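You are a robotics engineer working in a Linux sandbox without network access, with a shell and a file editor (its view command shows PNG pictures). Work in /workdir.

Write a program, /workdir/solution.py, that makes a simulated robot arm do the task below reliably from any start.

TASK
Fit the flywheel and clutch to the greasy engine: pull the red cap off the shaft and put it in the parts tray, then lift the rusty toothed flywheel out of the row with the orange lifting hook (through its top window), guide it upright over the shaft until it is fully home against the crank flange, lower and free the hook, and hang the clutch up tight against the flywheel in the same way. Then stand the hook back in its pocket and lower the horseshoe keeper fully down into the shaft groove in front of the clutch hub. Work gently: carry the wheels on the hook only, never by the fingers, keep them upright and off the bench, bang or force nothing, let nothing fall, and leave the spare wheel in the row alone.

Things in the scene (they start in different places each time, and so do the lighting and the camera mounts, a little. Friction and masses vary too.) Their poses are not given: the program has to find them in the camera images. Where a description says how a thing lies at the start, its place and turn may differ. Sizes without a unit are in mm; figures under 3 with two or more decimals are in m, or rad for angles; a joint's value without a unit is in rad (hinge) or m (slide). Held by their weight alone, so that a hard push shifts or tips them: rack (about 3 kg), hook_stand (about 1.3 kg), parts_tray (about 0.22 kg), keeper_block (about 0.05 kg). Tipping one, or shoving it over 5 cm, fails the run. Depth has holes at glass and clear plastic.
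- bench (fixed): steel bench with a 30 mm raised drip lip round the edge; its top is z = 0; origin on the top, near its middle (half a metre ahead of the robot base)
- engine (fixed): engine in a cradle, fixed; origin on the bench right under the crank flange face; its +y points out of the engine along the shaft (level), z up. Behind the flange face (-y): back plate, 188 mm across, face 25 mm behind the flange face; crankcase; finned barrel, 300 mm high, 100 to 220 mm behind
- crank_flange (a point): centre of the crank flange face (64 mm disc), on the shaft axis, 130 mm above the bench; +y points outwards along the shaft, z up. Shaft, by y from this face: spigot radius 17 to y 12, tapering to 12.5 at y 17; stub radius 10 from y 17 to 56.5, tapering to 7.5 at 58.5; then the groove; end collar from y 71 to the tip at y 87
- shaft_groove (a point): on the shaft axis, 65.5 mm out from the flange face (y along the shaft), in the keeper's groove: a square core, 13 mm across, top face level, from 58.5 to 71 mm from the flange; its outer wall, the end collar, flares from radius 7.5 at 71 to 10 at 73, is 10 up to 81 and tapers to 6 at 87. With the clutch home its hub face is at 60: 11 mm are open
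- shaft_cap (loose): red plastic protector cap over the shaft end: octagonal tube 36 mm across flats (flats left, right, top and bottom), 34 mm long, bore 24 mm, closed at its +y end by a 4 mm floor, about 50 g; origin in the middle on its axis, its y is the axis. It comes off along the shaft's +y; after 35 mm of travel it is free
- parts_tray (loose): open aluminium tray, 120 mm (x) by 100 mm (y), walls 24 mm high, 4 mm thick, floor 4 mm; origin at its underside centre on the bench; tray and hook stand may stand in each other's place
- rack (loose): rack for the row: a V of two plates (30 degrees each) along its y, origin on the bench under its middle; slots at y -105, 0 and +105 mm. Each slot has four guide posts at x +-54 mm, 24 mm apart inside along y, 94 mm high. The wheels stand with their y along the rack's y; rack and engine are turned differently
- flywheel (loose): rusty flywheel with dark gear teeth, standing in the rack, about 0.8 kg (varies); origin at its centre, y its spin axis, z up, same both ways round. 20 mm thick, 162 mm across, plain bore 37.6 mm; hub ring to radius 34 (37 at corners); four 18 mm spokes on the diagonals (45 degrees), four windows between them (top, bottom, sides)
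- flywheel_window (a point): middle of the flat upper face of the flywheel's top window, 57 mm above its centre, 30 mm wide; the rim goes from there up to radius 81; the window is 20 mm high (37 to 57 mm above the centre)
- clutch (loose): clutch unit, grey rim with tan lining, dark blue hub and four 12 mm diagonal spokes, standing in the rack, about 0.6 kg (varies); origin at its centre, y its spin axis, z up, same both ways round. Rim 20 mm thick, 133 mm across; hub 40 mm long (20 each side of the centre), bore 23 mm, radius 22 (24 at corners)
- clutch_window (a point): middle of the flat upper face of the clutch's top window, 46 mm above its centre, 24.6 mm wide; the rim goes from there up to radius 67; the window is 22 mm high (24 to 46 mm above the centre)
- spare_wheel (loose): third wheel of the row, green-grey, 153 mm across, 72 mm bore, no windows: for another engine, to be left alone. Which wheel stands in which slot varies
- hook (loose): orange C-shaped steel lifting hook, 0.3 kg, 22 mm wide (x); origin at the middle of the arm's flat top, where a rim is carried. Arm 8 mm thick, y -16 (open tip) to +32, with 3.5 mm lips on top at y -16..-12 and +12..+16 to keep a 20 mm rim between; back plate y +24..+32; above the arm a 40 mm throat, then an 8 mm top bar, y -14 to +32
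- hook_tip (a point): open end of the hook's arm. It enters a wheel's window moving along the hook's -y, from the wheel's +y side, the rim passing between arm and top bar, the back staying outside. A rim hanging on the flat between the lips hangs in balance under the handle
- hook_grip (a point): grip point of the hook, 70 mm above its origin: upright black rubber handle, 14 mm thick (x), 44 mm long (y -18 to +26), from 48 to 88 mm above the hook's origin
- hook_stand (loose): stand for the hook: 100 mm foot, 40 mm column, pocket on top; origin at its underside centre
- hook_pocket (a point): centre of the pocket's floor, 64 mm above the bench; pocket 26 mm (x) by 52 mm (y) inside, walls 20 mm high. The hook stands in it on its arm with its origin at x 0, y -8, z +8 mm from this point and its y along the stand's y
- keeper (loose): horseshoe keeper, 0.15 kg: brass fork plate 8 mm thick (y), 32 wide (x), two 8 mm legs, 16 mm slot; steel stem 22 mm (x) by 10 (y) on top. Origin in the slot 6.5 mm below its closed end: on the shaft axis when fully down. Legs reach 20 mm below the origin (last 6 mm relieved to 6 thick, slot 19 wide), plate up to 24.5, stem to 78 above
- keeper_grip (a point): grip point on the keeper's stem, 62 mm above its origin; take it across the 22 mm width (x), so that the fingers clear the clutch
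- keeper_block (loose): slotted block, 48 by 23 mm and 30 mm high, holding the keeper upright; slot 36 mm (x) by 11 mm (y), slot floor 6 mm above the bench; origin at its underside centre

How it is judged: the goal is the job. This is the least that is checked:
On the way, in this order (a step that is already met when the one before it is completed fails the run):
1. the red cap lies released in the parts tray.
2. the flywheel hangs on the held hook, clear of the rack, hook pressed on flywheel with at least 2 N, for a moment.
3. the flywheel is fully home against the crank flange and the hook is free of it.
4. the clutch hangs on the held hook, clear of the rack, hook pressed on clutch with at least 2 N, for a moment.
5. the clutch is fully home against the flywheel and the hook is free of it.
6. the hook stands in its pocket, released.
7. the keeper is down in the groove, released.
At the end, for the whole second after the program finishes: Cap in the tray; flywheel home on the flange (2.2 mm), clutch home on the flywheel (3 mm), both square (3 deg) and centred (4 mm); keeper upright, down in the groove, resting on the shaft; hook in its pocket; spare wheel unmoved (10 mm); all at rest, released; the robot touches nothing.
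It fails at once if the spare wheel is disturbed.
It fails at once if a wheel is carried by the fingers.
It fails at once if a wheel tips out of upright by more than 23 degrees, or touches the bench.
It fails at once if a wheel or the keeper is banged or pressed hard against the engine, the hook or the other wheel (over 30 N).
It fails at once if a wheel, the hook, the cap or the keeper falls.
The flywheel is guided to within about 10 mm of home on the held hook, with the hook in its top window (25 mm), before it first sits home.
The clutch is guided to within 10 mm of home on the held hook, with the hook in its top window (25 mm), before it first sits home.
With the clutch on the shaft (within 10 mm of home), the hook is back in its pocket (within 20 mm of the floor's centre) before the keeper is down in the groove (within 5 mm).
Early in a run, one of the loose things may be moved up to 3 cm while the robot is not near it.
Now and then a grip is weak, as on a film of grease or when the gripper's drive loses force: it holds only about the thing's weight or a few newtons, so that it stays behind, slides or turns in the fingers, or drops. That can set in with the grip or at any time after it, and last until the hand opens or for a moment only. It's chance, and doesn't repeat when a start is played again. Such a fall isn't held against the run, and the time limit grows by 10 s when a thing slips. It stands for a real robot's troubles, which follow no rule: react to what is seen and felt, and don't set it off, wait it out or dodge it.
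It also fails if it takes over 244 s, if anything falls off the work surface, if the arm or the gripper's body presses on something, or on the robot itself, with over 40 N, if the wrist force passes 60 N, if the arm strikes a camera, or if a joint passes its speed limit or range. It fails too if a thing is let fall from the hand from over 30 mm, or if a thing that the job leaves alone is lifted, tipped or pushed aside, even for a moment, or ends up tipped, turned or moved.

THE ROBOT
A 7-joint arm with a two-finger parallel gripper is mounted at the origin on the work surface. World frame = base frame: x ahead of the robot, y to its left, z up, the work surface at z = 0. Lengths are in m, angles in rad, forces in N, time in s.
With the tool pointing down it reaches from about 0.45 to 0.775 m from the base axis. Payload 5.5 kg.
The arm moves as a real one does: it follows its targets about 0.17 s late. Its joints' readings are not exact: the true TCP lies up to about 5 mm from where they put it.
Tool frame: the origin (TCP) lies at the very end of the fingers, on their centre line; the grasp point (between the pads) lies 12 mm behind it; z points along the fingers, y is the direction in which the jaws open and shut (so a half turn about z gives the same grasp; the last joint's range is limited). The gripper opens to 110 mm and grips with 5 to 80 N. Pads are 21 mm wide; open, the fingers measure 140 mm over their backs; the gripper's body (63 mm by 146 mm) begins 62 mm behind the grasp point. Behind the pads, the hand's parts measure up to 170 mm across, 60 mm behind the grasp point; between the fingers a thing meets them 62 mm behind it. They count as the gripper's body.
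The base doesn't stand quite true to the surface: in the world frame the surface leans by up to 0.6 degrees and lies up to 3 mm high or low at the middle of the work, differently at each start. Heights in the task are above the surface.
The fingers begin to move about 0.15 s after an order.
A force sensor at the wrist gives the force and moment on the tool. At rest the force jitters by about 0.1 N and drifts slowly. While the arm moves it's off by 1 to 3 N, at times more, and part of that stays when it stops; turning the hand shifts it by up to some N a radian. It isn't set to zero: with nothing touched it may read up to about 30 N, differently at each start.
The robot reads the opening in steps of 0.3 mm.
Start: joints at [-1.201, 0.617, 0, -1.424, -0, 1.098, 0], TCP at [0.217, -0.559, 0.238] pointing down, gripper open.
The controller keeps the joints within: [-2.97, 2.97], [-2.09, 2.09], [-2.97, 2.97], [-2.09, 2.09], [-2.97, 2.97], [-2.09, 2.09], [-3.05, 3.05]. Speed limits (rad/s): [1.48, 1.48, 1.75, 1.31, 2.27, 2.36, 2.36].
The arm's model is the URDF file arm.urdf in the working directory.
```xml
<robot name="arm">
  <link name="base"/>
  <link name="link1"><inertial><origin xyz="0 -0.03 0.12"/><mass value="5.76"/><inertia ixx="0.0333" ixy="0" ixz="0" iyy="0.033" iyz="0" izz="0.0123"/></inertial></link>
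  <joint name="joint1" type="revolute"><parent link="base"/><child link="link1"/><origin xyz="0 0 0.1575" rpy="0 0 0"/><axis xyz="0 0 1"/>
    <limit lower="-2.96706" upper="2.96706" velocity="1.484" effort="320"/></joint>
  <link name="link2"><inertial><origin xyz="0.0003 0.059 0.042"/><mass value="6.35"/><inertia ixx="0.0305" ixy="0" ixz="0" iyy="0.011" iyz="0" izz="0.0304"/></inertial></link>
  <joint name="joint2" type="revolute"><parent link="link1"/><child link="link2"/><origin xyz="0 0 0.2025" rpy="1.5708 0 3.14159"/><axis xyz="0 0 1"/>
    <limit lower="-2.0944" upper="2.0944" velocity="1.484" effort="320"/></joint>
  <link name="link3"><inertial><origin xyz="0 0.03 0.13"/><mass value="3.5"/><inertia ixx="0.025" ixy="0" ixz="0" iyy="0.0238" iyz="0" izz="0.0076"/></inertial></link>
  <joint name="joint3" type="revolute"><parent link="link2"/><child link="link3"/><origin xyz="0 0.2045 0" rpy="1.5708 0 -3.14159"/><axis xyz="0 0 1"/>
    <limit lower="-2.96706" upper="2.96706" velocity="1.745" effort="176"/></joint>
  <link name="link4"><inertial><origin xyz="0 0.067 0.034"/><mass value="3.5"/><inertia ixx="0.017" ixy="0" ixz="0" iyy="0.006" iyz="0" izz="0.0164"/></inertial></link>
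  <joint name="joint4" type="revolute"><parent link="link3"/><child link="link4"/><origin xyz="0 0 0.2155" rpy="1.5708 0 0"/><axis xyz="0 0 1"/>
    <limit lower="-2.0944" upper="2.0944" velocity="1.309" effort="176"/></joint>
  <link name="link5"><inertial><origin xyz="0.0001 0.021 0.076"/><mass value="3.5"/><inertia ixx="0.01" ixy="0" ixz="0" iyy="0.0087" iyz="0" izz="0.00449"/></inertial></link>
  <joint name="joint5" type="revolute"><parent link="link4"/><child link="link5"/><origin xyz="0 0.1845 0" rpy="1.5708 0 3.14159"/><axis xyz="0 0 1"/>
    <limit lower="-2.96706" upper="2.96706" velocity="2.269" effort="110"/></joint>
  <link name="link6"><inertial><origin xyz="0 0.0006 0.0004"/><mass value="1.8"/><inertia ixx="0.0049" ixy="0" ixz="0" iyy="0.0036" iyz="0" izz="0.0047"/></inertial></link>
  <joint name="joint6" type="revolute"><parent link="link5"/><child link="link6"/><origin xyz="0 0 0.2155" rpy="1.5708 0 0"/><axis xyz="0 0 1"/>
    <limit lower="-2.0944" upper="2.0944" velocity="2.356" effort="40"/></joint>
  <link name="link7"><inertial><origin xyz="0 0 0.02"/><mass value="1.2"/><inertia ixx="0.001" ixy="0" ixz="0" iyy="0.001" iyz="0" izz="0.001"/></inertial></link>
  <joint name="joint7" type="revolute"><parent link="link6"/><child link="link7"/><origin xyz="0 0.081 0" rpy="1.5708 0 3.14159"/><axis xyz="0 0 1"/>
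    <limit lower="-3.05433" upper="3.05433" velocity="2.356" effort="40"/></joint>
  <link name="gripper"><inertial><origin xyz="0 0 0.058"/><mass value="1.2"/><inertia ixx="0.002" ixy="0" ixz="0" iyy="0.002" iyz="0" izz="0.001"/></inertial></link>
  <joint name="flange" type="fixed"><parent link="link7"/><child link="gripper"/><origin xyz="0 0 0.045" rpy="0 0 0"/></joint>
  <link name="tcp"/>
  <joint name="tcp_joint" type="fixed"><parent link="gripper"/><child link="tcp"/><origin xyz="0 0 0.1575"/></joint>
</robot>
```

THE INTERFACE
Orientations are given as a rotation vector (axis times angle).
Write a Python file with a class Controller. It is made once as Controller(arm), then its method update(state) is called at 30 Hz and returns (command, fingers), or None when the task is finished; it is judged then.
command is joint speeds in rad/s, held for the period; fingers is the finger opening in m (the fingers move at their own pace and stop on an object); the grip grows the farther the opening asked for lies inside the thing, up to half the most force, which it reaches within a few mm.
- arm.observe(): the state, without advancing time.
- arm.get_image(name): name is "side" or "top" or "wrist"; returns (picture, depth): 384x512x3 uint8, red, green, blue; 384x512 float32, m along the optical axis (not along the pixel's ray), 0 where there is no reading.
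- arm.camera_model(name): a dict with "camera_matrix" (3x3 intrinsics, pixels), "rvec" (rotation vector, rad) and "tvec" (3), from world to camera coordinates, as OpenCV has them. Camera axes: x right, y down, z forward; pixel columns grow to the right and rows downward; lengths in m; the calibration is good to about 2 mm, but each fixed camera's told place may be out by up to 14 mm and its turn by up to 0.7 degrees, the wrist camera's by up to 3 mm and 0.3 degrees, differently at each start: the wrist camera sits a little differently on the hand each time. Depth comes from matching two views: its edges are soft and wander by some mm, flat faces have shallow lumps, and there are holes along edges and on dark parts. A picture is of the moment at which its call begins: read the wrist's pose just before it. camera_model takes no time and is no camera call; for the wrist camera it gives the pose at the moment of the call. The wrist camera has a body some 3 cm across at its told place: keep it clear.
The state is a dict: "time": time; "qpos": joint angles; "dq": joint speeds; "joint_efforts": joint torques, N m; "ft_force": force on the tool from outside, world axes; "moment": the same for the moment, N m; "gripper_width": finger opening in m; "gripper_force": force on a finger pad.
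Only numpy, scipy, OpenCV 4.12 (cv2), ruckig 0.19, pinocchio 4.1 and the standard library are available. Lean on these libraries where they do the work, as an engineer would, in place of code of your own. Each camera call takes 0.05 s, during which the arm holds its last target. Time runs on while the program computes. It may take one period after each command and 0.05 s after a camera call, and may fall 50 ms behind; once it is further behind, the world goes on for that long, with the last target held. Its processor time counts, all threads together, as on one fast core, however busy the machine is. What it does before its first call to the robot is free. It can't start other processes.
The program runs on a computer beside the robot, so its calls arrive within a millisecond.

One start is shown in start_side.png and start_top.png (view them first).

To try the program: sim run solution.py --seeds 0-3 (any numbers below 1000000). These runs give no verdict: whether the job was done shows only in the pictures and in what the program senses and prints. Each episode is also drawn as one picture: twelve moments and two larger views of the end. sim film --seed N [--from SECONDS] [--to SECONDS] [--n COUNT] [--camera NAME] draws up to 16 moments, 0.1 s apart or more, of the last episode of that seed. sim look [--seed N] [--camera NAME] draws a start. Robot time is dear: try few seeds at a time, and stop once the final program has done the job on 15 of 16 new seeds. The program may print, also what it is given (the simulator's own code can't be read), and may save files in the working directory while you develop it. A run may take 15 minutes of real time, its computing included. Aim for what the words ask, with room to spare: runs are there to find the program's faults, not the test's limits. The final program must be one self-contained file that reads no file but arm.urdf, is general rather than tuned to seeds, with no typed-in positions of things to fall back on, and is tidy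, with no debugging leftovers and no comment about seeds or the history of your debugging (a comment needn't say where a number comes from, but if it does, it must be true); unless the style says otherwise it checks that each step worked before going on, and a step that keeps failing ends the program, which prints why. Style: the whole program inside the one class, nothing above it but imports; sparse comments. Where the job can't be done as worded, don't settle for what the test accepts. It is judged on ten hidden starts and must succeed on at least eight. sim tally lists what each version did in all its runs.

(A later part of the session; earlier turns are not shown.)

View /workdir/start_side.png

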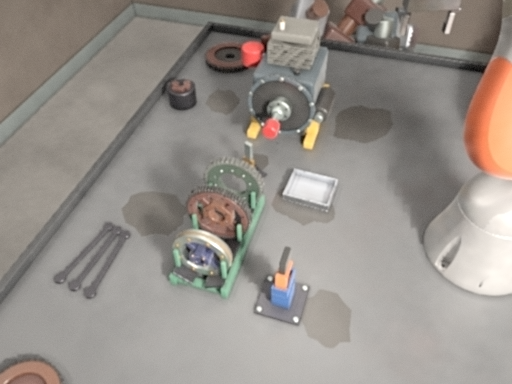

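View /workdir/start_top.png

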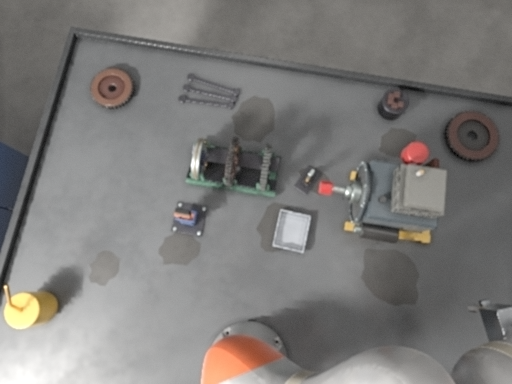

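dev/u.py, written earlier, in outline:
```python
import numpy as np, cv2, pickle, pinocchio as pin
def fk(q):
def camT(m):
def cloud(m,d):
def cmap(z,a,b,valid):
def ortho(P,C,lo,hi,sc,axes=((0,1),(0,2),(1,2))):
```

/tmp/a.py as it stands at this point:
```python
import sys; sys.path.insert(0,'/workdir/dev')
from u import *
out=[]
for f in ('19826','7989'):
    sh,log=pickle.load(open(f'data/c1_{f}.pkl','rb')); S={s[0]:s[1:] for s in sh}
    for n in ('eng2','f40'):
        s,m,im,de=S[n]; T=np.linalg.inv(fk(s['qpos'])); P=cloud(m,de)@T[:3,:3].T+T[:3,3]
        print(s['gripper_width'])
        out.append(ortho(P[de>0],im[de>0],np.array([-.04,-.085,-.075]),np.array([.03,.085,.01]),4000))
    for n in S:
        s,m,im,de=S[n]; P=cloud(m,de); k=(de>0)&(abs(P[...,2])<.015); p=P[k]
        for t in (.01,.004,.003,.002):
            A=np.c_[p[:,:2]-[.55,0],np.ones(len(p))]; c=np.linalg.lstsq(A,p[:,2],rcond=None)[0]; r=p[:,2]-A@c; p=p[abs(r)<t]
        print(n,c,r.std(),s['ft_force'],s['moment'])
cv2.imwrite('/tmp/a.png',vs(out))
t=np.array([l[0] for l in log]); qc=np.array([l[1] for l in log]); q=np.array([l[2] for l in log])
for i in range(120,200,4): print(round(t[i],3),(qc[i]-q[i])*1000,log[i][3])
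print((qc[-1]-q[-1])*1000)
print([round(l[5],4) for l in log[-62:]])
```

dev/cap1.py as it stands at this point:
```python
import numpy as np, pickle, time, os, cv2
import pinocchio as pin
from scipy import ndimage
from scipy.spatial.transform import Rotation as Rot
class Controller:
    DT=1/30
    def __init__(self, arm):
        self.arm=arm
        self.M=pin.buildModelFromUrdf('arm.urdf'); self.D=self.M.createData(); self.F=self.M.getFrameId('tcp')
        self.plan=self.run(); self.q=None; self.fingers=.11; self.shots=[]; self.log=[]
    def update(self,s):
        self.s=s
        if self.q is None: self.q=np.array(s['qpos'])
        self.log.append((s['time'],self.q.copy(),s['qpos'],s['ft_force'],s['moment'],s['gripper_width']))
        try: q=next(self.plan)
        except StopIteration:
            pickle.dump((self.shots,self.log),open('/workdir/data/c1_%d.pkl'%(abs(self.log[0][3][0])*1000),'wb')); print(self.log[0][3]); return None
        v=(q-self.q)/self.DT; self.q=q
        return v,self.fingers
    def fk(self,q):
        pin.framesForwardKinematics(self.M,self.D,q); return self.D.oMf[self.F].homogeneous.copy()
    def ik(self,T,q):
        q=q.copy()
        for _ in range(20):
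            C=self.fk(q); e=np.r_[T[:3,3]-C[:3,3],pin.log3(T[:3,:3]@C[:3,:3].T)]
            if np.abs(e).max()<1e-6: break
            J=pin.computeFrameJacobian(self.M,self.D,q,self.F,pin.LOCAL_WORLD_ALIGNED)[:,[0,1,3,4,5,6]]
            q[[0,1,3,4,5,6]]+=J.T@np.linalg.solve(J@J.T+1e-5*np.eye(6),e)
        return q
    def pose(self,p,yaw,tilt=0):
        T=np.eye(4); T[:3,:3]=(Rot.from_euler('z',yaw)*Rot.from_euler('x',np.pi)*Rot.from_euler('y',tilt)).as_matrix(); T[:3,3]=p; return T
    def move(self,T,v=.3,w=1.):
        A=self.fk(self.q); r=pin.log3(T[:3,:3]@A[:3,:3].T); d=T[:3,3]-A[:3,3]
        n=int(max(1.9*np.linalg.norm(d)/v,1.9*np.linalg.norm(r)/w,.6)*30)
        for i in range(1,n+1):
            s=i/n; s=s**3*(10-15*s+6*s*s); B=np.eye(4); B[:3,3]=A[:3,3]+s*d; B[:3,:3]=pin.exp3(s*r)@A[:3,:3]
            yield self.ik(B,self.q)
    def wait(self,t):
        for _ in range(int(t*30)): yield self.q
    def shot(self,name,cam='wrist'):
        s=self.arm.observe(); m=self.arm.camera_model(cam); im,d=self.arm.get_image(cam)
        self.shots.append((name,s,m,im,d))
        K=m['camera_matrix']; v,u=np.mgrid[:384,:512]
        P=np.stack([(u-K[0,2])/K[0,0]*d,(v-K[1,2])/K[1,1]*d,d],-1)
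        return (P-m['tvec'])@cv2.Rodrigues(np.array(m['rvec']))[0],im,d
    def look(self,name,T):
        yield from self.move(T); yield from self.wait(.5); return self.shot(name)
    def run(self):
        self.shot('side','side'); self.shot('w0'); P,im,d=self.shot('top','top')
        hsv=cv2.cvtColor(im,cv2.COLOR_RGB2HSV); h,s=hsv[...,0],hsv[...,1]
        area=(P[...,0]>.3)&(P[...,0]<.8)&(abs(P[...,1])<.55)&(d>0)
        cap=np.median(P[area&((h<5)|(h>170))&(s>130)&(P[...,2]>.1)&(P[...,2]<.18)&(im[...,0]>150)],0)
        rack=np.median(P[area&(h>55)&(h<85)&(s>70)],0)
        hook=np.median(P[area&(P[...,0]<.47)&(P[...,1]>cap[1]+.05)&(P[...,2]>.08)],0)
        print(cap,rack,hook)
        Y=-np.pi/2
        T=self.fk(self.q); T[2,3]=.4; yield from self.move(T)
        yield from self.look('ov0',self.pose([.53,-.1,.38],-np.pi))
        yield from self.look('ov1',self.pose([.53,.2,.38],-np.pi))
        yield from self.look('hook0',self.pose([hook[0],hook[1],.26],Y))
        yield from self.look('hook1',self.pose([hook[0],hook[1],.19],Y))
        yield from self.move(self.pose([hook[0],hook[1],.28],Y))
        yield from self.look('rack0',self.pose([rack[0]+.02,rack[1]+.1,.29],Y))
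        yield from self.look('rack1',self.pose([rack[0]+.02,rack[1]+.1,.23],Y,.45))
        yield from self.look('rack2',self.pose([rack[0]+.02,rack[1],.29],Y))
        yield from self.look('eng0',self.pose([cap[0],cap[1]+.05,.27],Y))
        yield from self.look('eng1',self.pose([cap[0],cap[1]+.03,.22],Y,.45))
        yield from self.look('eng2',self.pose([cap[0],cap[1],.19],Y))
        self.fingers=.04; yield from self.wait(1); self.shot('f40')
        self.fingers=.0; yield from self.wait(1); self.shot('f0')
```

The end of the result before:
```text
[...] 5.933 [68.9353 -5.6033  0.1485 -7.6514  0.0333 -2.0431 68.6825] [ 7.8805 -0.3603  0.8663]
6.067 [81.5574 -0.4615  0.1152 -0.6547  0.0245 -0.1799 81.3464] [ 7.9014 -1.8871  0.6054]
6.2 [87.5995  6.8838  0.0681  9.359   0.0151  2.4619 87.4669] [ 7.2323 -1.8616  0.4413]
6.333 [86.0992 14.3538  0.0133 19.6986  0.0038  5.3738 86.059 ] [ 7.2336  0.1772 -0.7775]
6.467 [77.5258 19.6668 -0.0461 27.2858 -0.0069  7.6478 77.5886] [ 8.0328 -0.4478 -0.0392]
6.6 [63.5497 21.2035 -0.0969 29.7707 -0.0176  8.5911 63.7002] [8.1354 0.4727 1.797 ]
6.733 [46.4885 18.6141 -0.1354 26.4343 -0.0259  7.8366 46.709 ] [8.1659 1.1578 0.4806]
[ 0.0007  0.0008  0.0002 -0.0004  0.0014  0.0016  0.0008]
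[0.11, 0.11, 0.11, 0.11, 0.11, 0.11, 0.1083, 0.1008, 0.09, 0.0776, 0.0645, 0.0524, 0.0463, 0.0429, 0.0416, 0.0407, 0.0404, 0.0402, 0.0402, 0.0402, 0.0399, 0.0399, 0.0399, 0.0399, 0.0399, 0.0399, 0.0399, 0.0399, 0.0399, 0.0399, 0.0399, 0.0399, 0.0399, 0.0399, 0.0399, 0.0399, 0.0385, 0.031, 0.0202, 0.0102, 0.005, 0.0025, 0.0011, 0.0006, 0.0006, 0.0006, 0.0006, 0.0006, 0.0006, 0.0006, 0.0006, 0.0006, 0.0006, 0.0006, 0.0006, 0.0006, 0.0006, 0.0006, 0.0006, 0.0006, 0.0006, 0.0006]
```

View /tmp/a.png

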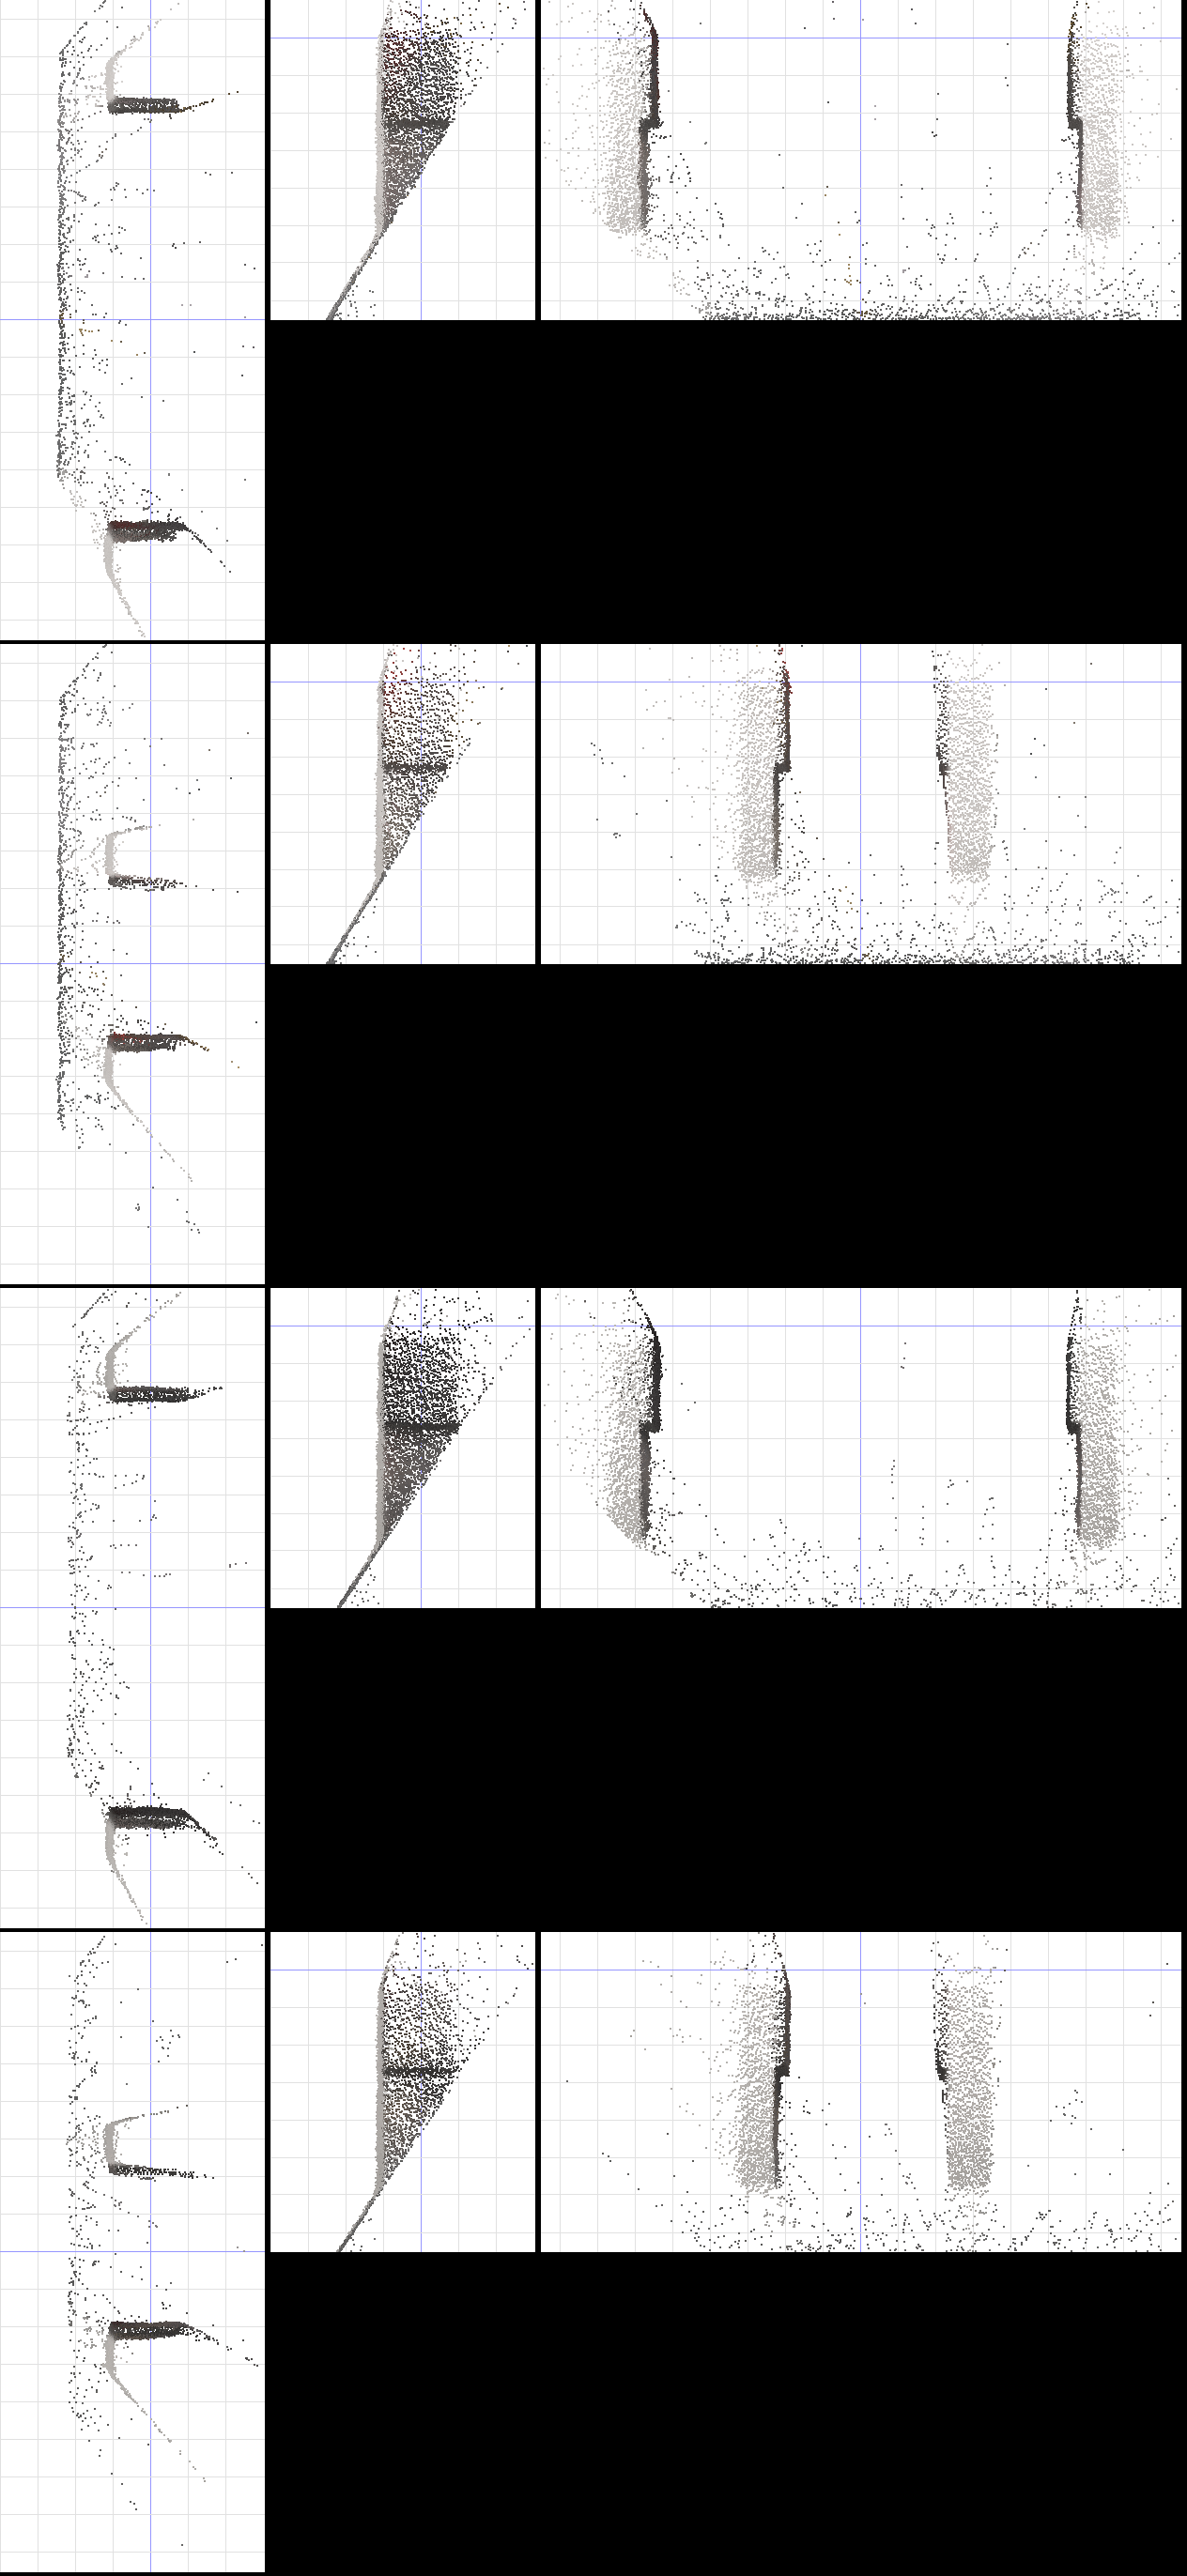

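```bash
cd /workdir; cat >> dev/u.py <<'E'
def clean(de,t=.006):
    k=np.ones((3,3),np.uint8); d=cv2.medianBlur(de,3)
    return (de>0)&(cv2.dilate(d,k)-cv2.erode(d,k)<t+.02*d)
def Tz(x,y,z,a):
    T=np.eye(4); T[:2,:2]=[[np.cos(a),-np.sin(a)],[np.sin(a),np.cos(a)]]; T[:3,3]=x,y,z; return T
def pts(S,names,T):
    A=[];B=[]
    for n in names:
        s,m,im,de=S[n]; k=clean(de); k[275:]=0; A.append((cloud(m,de)[k]-T[:3,3])@T[:3,:3]); B.append(im[k])
    return np.vstack(A),np.vstack(B)
E
cat > /tmp/a.py <<'E'
import sys; sys.path.insert(0,'/workdir/dev')
from u import *
sh,log=pickle.load(open(f'data/c1_19826.pkl','rb')); S={s[0]:s[1:] for s in sh}
out=[]
P,C=pts(S,['eng1','ov0','eng0','eng2'],Tz(.612,-.213,.13,-.16))
out.append(ortho(P,C,np.array([-.11,-.04,-.135]),np.array([.11,.15,.1]),2800))
P,C=pts(S,['hook0','hook1','rack0','ov1'],Tz(.37,.245,.072,-0.05))
out.append(ortho(P,C,np.array([-.06,-.06,-.075]),np.array([.06,.06,.1]),4000))
cv2.imwrite('/tmp/a.png',vs(out))
z=lambda n,u,v,w:cv2.resize(S[n][2][v:v+w,u:u+w,::-1],(600,600),interpolation=cv2.INTER_CUBIC)
cv2.imwrite('/tmp/b.png',np.vstack([np.hstack([z('rack1',240,60,200),z('eng1',220,130,160),z('eng1',300,50,110)]),np.hstack([z('rack0',0,0,140),z('ov0',0,0,150),z('hook1',230,120,140)])]))
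E
python3 /tmp/a.py
```

View /tmp/a.png

View /tmp/b.png

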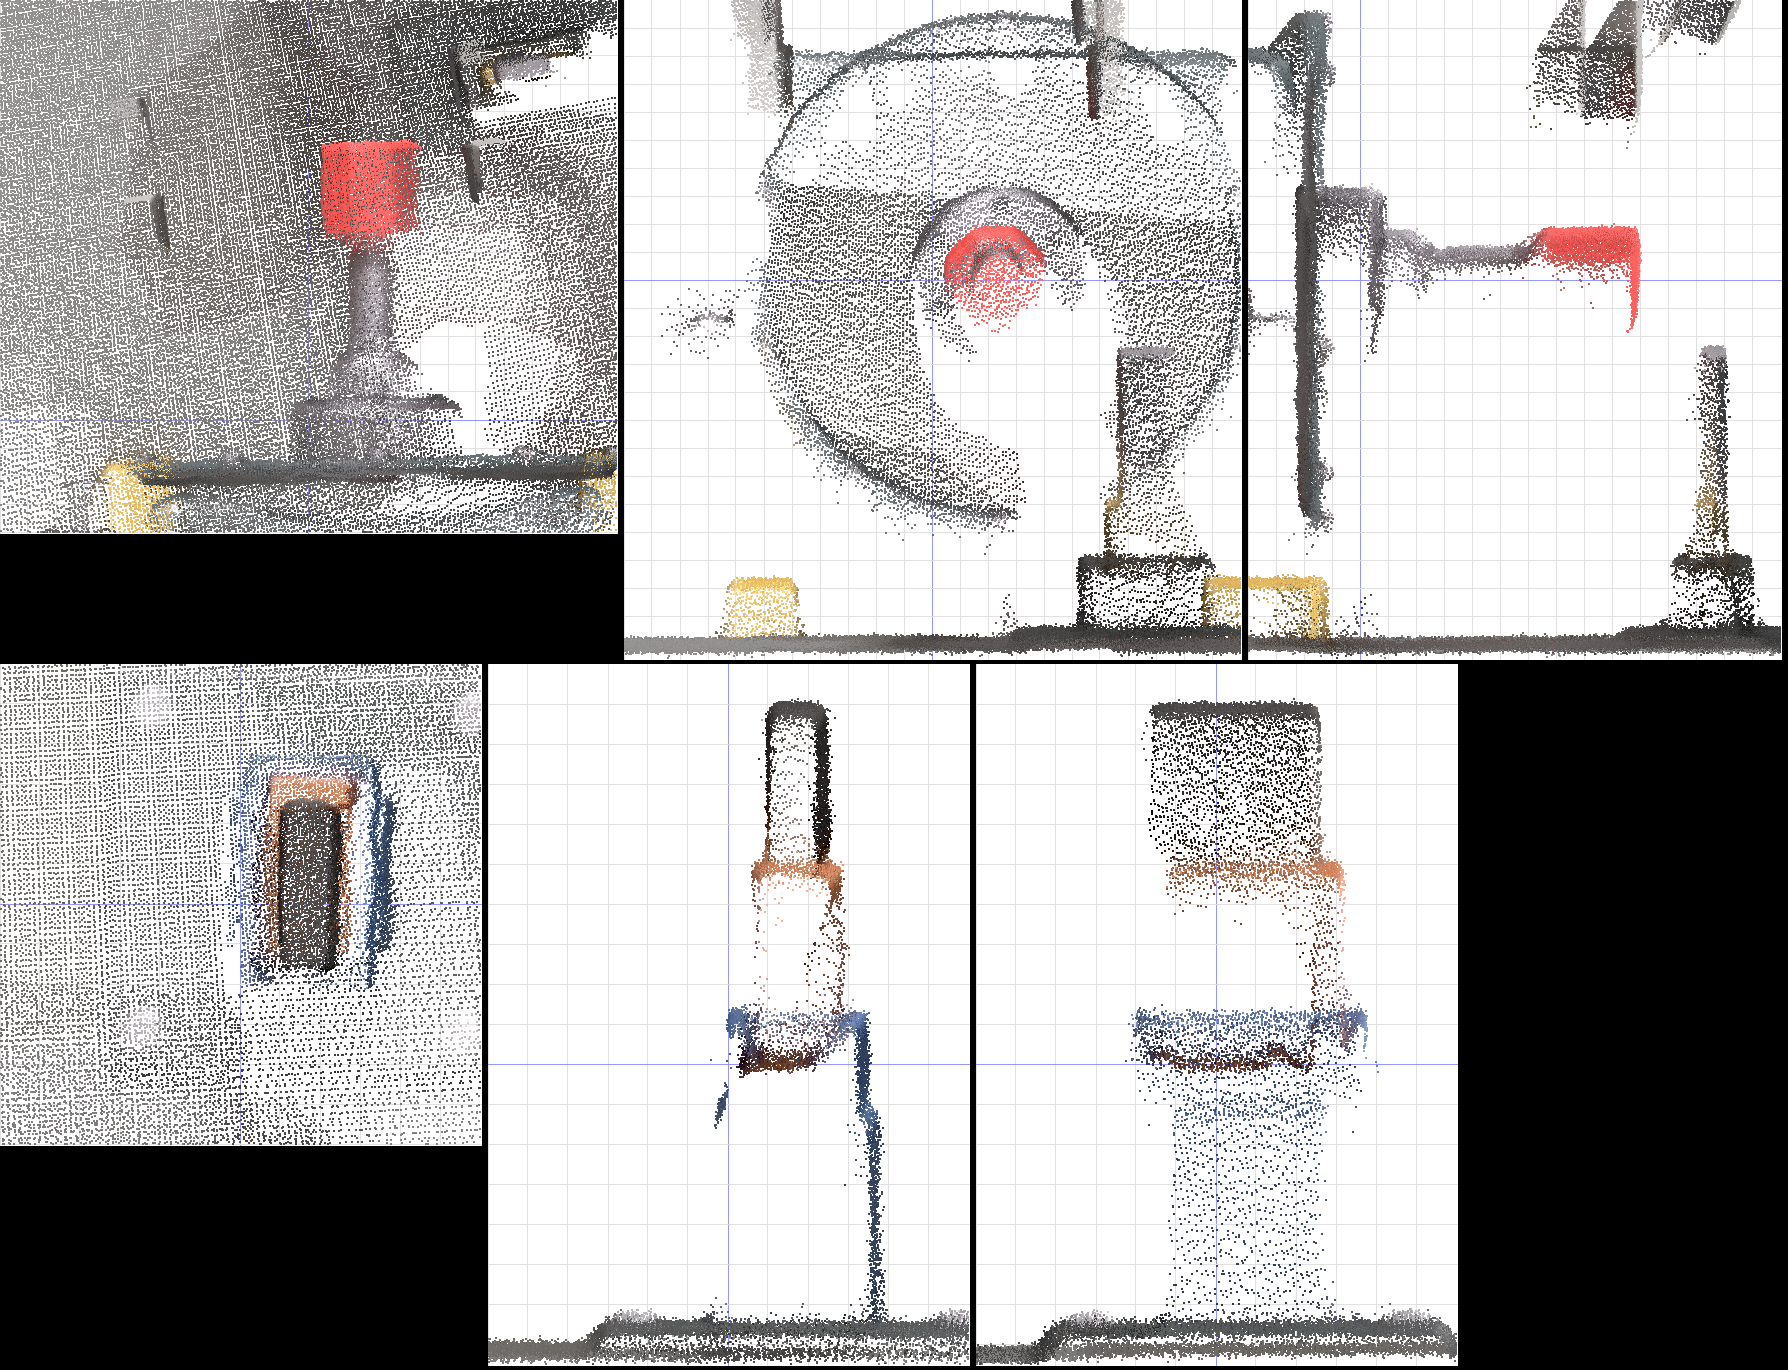

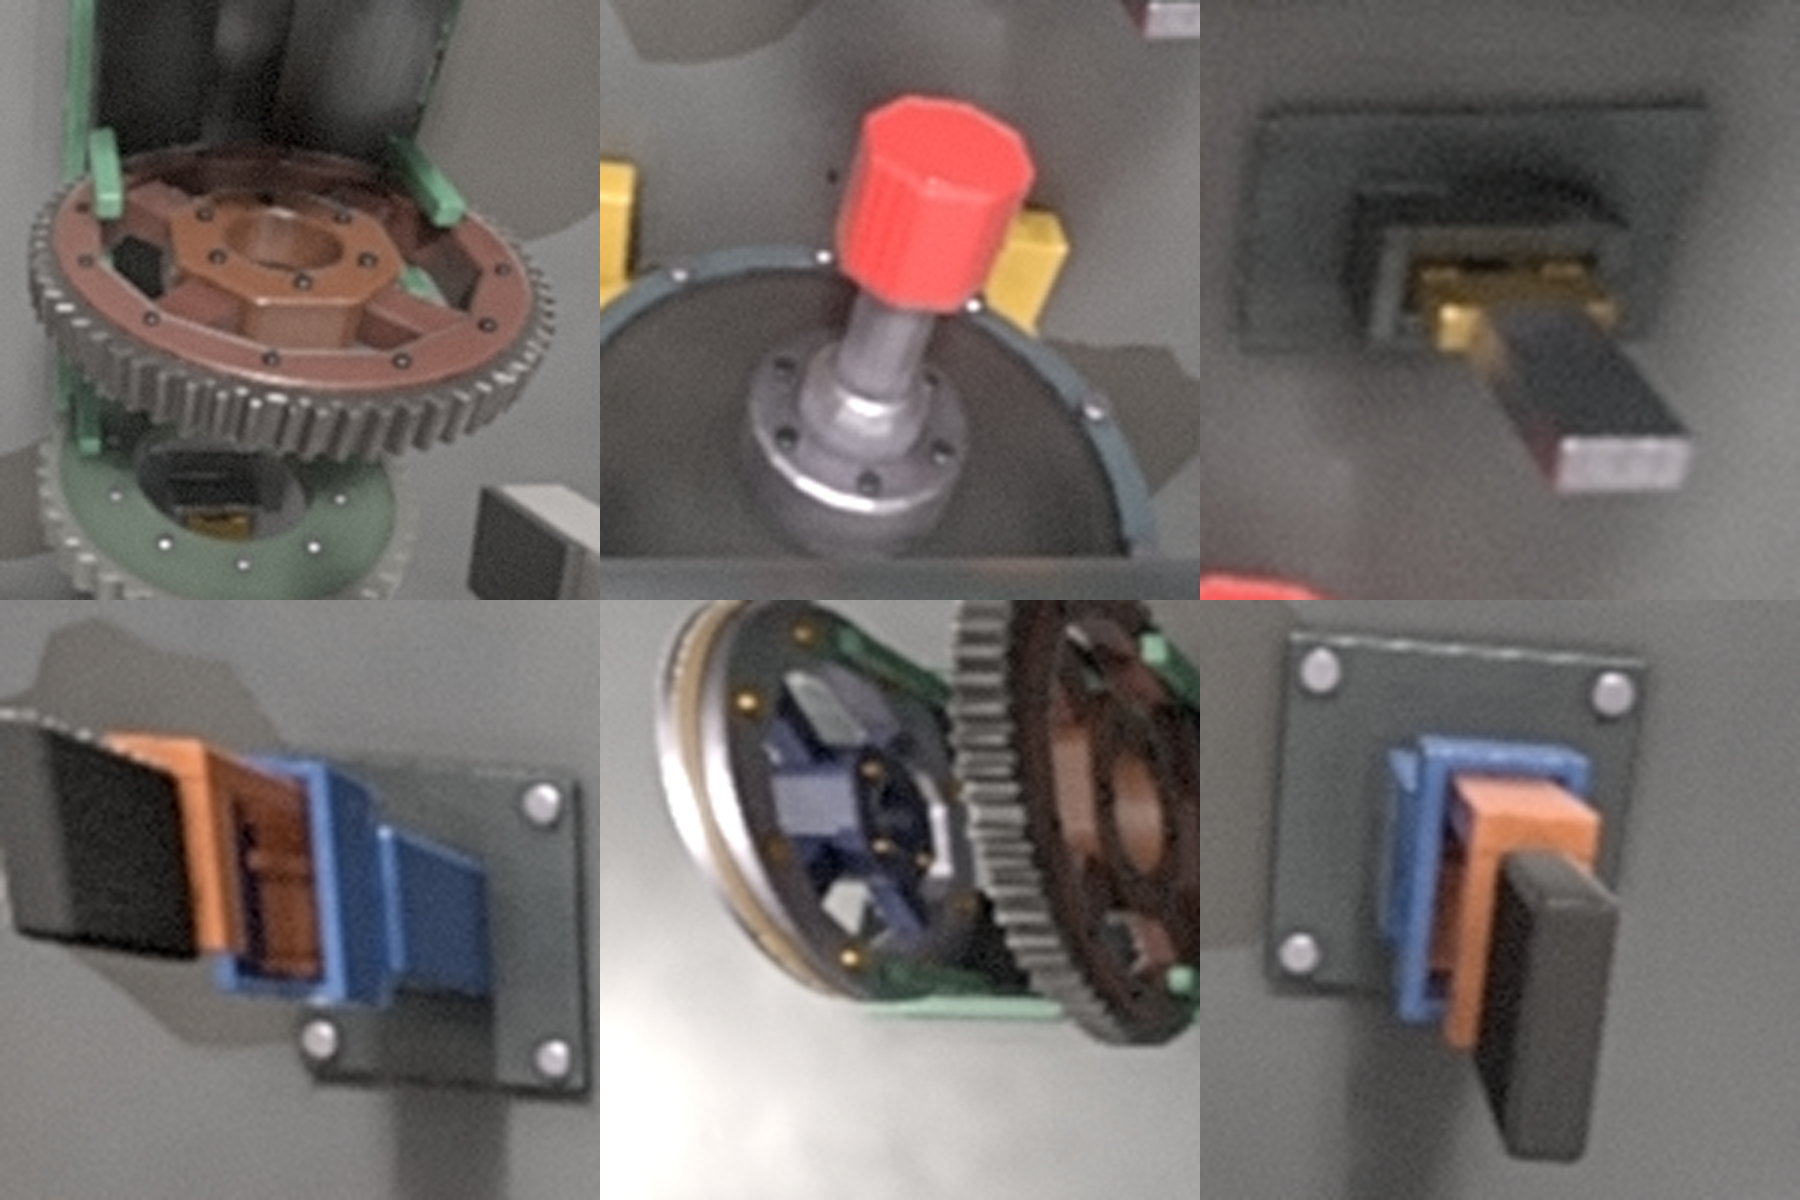

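```bash
cd /workdir; python3 - <<'E'
s=open('dev/cap1.py').read()
s=s[:s.index('    def run(self):')].replace('c1_%d','c2_%d')+'''    def run(self):
        self.shot('w0'); self.shot('top','top')
        T=self.fk(self.q); T[2,3]=.38; yield from self.move(T,.5)
        for i,y in enumerate((-.1,.11,.32)):
            yield from self.move(self.pose([.54,y,.38],-np.pi/2),.6,2.2); yield from self.wait(.3); self.shot('s%d'%i)
'''
open('dev/cap2.py','w').write(s)
E
sim run dev/cap2.py --seeds 4-19 | grep -v -e printed -e drawn; ls data
```

```text
seed 4: ran (6.68 s)
  peaks (forces smoothed over 0.04 s; joint_speed as a share of its limit): {'wrist_N': 5.12, 'joint_speed': 0.66}
    [-19.82635309  -1.61166269  -6.02394496]
seed 5: ran (6.68 s)
  peaks (forces smoothed over 0.04 s; joint_speed as a share of its limit): {'wrist_N': 5.12, 'joint_speed': 0.66}
    [  3.94757486 -20.00791158  -3.89076299]
seed 6: ran (6.68 s)
  peaks (forces smoothed over 0.04 s; joint_speed as a share of its limit): {'wrist_N': 5.13, 'joint_speed': 0.66}
    [-8.92870895 22.56740337  2.52392268]
seed 7: ran (6.68 s)
  peaks (forces smoothed over 0.04 s; joint_speed as a share of its limit): {'wrist_N': 5.13, 'joint_speed': 0.66}
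    [  4.73396529 -15.85788478   1.77288621]
seed 8: ran (6.68 s)
  peaks (forces smoothed over 0.04 s; joint_speed as a share of its limit): {'wrist_N': 5.13, 'joint_speed': 0.66}
    [-0.31577836  0.90250443 14.29181713]
seed 9: ran (6.68 s)
  peaks (forces smoothed over 0.04 s; joint_speed as a share of its limit): {'wrist_N': 5.12, 'joint_speed': 0.66}
    [ -8.85111582  -5.9245581  -12.67631587]
seed 10: ran (6.68 s)
  peaks (forces smoothed over 0.04 s; joint_speed as a share of its limit): {'wrist_N': 5.14, 'joint_speed': 0.66}
    [ 5.63976277 29.38046895 17.12197809]
seed 11: ran (6.68 s)
  peaks (forces smoothed over 0.04 s; joint_speed as a share of its limit): {'wrist_N': 5.13, 'joint_speed': 0.66}
    [-13.24378563   8.42761779 -10.08152784]
seed 12: ran (6.68 s)
  peaks (forces smoothed over 0.04 s; joint_speed as a share of its limit): {'wrist_N': 5.12, 'joint_speed': 0.66}
    [ 6.80636774 22.09529576 -5.64613486]
seed 13: ran (6.68 s)
  peaks (forces smoothed over 0.04 s; joint_speed as a share of its limit): {'wrist_N': 5.13, 'joint_speed': 0.66}
    [-4.15706709 38.76717129 10.978805  ]
seed 14: ran (6.68 s)
  peaks (forces smoothed over 0.04 s; joint_speed as a share of its limit): {'wrist_N': 5.13, 'joint_speed': 0.66}
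    [10.93422276  8.40797927 -4.73247527]
seed 15: ran (6.68 s)
  peaks (forces smoothed over 0.04 s; joint_speed as a share of its limit): {'wrist_N': 5.12, 'joint_speed': 0.66}
    [-3.94911311 -3.43944068  7.87748446]
seed 16: ran (6.68 s)
  peaks (forces smoothed over 0.04 s; joint_speed as a share of its limit): {'wrist_N': 5.14, 'joint_speed': 0.66}
    [ 9.66903738 -2.60569996 10.62846419]
seed 17: ran (6.68 s)
  peaks (forces smoothed over 0.04 s; joint_speed as a share of its limit): {'wrist_N': 5.14, 'joint_speed': 0.66}
    [22.25481691  3.09020248 -7.45087183]
seed 18: ran (6.68 s)
  peaks (forces smoothed over 0.04 s; joint_speed as a share of its limit): {'wrist_N': 5.12, 'joint_speed': 0.66}
    [ -9.45065294 -15.88558663   1.23191129]
seed 19: ran (6.68 s)
  peaks (forces smoothed over 0.04 s; joint_speed as a share of its limit): {'wrist_N': 5.12, 'joint_speed': 0.66}
    [ -7.12595123 -18.05485992  18.68573334]
16 run
c0_0.pkl
c0_1.pkl
c0_2.pkl
c0_3.pkl
c0_4.pkl
c0_5.pkl
c0_6.pkl
c0_7.pkl
c1_19826.pkl
c1_7989.pkl
c2_10934.pkl
c2_13243.pkl
c2_19826.pkl
c2_22254.pkl
c2_315.pkl
c2_3947.pkl
c2_3949.pkl
c2_4157.pkl
c2_4733.pkl
c2_5639.pkl
c2_6806.pkl
c2_7125.pkl
c2_8851.pkl
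c2_8928.pkl
c2_9450.pkl
c2_9669.pkl
```

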